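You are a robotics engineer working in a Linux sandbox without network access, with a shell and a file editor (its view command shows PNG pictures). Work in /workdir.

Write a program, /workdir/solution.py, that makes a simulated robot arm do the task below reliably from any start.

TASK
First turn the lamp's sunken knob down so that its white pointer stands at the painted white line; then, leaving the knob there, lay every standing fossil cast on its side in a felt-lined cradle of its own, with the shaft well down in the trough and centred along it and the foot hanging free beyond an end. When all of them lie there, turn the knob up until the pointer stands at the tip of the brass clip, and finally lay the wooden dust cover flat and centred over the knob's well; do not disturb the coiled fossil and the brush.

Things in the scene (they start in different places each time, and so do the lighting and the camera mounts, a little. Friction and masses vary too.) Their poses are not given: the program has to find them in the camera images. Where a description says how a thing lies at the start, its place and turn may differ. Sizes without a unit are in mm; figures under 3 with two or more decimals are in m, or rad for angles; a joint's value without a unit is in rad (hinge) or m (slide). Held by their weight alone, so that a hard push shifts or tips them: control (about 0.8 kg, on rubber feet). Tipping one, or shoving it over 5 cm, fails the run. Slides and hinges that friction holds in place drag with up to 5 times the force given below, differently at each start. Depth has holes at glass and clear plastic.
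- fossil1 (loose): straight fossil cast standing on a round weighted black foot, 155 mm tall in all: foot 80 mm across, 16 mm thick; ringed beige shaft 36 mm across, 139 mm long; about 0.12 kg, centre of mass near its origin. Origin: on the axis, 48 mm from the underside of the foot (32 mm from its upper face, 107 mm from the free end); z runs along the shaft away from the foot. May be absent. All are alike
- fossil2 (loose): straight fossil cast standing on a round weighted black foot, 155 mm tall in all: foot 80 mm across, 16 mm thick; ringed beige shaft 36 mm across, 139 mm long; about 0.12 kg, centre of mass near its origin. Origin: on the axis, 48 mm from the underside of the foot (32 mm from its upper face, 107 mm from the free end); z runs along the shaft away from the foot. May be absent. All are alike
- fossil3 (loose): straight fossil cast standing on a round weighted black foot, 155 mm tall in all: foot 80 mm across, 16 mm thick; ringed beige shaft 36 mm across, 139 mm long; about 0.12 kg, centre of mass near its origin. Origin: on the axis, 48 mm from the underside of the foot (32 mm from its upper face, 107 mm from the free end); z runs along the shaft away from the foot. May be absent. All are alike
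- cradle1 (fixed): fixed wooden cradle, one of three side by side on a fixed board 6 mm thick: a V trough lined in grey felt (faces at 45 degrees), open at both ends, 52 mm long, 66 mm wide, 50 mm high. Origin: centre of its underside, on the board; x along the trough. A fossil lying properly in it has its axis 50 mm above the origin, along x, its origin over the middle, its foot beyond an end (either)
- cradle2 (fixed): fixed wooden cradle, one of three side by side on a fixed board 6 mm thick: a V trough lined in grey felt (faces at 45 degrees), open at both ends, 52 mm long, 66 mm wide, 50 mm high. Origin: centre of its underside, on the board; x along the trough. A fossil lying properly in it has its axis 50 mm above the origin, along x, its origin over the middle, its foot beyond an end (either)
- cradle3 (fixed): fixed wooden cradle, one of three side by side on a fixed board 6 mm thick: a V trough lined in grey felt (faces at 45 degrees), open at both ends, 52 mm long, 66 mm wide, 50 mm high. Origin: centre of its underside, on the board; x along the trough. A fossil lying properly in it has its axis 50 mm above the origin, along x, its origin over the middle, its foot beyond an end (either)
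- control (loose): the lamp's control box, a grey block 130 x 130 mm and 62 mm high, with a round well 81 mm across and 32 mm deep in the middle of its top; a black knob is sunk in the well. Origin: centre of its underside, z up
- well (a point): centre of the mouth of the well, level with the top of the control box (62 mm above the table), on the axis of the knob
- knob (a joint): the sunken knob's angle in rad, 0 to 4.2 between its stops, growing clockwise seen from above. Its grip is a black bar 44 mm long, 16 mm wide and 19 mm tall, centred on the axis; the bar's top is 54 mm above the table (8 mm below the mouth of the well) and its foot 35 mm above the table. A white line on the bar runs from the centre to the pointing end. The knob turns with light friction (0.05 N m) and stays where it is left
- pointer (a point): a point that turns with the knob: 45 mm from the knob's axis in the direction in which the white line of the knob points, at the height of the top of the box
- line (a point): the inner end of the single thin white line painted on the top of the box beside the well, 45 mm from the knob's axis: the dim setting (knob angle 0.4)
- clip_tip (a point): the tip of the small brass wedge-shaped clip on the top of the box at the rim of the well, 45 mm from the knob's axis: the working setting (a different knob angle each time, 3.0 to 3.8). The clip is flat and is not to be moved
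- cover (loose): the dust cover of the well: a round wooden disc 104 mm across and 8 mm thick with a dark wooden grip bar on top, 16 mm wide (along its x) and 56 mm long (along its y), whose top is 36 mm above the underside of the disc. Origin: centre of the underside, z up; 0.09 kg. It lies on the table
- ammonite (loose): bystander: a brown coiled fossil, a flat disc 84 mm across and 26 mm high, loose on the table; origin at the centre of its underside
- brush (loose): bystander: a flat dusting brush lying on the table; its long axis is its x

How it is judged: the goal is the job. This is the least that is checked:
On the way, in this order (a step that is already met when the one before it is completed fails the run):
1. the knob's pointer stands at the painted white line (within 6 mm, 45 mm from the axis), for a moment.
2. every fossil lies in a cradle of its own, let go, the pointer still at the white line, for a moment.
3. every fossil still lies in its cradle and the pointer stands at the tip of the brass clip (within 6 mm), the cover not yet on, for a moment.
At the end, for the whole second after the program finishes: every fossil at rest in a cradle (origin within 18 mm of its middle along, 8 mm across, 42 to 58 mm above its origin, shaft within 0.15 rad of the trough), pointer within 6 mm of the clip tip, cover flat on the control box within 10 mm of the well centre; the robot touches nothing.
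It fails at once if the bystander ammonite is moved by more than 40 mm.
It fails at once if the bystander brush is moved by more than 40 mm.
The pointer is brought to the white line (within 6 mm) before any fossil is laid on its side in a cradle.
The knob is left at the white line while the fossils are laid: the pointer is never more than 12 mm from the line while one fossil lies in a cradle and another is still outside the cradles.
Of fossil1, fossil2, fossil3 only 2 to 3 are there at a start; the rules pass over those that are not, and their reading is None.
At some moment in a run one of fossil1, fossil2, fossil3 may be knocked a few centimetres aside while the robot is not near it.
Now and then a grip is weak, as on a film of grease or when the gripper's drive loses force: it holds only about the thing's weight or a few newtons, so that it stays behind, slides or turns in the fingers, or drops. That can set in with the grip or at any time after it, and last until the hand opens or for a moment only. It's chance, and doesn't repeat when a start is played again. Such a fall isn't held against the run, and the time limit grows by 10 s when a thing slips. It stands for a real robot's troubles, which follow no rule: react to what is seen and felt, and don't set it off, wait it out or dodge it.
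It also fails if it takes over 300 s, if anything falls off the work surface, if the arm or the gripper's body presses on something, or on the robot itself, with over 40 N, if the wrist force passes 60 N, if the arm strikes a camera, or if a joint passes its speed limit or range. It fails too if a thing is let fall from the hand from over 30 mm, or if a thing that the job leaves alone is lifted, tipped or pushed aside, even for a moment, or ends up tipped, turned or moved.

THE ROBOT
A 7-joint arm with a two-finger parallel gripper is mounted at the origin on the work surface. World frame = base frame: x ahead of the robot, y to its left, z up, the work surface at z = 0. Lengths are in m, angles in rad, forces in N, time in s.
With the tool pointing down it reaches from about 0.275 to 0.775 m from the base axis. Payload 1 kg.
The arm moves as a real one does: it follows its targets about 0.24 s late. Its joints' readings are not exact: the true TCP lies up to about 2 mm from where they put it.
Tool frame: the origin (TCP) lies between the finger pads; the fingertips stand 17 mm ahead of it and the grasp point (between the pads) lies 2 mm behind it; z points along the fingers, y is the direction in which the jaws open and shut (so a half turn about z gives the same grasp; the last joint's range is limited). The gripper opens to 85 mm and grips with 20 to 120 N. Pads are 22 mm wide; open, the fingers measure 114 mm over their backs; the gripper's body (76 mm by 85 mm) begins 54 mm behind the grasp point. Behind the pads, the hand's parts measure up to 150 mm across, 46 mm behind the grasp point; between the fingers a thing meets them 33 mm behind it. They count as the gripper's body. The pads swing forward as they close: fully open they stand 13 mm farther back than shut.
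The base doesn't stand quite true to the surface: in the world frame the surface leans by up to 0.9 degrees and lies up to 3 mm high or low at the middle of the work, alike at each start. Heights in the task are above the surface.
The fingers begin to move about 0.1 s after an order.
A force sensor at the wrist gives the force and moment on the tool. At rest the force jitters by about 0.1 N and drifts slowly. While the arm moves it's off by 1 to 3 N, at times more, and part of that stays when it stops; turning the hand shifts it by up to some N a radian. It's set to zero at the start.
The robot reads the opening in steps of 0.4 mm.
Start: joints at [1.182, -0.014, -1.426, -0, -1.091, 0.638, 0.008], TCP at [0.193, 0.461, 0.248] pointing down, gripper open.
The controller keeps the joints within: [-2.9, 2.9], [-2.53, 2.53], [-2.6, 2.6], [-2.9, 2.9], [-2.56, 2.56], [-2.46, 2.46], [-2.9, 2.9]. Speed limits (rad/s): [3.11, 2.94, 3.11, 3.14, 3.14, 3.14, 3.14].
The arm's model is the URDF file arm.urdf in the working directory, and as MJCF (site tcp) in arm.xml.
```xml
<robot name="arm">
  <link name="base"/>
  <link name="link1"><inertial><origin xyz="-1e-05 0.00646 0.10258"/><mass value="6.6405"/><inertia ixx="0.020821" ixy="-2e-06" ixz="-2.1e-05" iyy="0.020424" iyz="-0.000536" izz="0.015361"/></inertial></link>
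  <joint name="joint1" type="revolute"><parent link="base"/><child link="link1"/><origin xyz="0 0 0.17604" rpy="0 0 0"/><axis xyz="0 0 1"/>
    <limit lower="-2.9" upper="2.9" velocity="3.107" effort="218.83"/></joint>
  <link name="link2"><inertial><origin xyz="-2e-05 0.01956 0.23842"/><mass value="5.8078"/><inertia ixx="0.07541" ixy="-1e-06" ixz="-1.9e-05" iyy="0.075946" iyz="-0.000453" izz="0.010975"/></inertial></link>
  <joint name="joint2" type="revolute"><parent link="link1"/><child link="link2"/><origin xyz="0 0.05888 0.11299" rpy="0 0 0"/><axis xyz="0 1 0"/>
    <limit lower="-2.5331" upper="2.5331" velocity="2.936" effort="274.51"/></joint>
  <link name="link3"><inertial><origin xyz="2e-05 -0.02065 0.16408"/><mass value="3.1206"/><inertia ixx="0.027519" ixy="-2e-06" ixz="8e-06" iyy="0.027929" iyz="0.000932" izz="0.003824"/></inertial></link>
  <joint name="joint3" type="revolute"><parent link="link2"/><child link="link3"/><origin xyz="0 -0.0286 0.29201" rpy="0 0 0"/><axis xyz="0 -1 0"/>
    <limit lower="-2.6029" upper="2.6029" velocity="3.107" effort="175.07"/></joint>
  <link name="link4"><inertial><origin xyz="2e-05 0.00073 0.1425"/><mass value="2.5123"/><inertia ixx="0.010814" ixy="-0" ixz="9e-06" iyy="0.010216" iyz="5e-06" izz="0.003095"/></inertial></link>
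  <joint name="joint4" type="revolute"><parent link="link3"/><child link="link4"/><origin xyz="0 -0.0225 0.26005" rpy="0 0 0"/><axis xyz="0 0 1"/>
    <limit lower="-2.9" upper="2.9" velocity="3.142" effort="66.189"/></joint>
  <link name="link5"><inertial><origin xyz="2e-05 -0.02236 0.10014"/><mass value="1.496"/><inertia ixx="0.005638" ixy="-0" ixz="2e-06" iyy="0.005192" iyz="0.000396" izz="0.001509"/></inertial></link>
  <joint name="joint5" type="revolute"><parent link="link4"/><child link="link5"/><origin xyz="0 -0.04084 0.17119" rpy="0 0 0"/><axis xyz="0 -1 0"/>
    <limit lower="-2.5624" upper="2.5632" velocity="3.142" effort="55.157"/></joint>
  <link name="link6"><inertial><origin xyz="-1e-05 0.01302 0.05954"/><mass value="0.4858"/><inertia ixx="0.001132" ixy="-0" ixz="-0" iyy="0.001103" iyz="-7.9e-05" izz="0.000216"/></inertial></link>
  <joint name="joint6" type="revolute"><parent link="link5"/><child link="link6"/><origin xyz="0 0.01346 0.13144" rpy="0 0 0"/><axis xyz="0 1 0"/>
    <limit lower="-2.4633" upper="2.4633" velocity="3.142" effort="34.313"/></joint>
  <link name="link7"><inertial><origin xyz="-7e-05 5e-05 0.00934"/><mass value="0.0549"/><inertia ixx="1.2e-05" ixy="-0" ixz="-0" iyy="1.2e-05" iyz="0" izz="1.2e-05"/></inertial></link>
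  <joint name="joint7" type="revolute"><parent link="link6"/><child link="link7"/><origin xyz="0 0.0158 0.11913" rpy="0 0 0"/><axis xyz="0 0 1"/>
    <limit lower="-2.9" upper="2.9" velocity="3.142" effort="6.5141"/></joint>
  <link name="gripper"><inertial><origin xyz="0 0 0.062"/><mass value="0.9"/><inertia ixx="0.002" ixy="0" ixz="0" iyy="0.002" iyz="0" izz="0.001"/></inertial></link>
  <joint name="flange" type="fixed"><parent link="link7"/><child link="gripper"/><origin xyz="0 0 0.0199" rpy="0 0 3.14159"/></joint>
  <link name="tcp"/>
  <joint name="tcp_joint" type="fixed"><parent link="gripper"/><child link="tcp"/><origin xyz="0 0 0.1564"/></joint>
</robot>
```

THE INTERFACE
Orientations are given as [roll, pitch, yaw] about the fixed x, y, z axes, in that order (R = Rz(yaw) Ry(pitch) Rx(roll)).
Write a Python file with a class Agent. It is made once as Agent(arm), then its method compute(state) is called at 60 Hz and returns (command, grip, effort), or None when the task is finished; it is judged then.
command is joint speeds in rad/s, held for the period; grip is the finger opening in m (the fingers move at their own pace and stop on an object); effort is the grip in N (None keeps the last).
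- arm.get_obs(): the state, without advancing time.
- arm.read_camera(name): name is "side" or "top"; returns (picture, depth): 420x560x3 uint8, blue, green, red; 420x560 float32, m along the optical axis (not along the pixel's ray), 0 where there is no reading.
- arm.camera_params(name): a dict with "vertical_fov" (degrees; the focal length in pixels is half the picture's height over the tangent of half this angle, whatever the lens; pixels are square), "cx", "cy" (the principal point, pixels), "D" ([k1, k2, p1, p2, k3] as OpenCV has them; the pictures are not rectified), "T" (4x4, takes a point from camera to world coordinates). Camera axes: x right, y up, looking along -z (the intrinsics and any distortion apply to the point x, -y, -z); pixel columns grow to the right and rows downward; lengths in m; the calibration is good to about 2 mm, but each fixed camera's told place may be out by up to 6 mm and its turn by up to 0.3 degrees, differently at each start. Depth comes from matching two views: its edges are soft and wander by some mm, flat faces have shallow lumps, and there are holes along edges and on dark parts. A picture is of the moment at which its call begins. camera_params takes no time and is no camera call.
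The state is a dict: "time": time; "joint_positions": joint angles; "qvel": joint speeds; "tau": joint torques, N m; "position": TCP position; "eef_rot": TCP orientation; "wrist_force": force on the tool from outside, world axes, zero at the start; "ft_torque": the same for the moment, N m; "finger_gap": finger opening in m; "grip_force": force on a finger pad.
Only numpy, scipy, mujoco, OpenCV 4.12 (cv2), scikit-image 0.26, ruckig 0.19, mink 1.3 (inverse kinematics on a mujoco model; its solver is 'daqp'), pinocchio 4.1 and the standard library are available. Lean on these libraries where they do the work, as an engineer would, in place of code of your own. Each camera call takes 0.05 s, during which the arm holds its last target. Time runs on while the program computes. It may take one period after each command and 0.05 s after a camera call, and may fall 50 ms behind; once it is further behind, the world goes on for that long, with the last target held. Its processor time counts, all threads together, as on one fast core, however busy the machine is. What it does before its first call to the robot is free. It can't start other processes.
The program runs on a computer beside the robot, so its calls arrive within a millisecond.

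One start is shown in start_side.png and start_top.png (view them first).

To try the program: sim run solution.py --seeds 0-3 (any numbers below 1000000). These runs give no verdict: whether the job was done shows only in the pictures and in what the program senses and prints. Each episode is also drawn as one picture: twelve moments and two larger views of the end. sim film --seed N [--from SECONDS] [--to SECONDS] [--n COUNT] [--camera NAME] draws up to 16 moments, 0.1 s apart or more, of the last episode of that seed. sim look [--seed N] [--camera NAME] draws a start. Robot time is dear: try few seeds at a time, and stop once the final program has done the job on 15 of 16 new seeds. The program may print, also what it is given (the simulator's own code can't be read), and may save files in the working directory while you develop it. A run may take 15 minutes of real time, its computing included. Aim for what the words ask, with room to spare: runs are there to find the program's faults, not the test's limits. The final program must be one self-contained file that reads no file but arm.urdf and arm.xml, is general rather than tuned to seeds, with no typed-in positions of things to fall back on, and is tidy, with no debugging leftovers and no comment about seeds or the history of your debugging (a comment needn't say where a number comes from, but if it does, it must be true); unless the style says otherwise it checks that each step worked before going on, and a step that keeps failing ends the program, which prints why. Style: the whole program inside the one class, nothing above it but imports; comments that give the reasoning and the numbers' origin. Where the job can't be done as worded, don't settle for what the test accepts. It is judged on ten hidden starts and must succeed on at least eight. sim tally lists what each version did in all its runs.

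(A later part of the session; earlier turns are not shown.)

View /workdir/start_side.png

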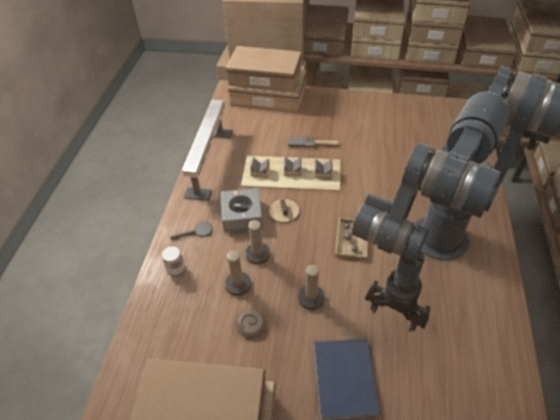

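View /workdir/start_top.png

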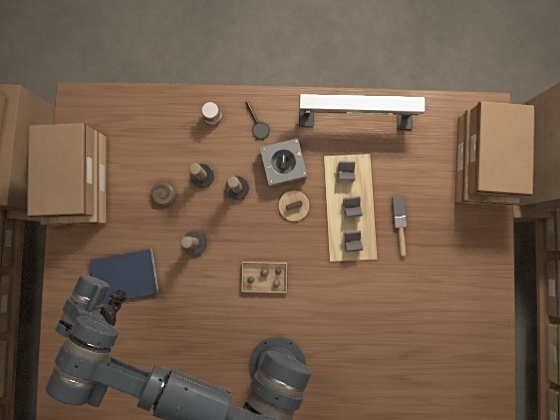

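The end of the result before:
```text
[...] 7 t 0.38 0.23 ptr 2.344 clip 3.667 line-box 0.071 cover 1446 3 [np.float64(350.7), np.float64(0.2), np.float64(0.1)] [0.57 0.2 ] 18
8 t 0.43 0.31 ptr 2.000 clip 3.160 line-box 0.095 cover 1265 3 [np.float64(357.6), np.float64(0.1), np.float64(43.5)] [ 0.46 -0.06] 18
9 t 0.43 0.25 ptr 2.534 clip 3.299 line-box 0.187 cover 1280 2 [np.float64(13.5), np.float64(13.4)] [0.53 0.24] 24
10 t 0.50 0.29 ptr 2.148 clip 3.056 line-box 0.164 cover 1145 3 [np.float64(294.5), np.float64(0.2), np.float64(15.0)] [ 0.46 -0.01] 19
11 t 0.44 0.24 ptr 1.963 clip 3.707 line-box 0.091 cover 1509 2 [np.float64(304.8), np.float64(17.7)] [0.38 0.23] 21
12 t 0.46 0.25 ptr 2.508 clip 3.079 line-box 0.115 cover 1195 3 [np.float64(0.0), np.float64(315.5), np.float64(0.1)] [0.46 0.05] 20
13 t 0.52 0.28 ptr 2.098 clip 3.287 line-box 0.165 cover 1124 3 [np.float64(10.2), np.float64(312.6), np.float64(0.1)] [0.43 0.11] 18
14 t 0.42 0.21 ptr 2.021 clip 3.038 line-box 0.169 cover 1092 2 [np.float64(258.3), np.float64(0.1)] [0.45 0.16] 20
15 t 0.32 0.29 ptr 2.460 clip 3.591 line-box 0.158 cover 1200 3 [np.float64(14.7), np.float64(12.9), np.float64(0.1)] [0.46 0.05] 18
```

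View /workdir/o0.png

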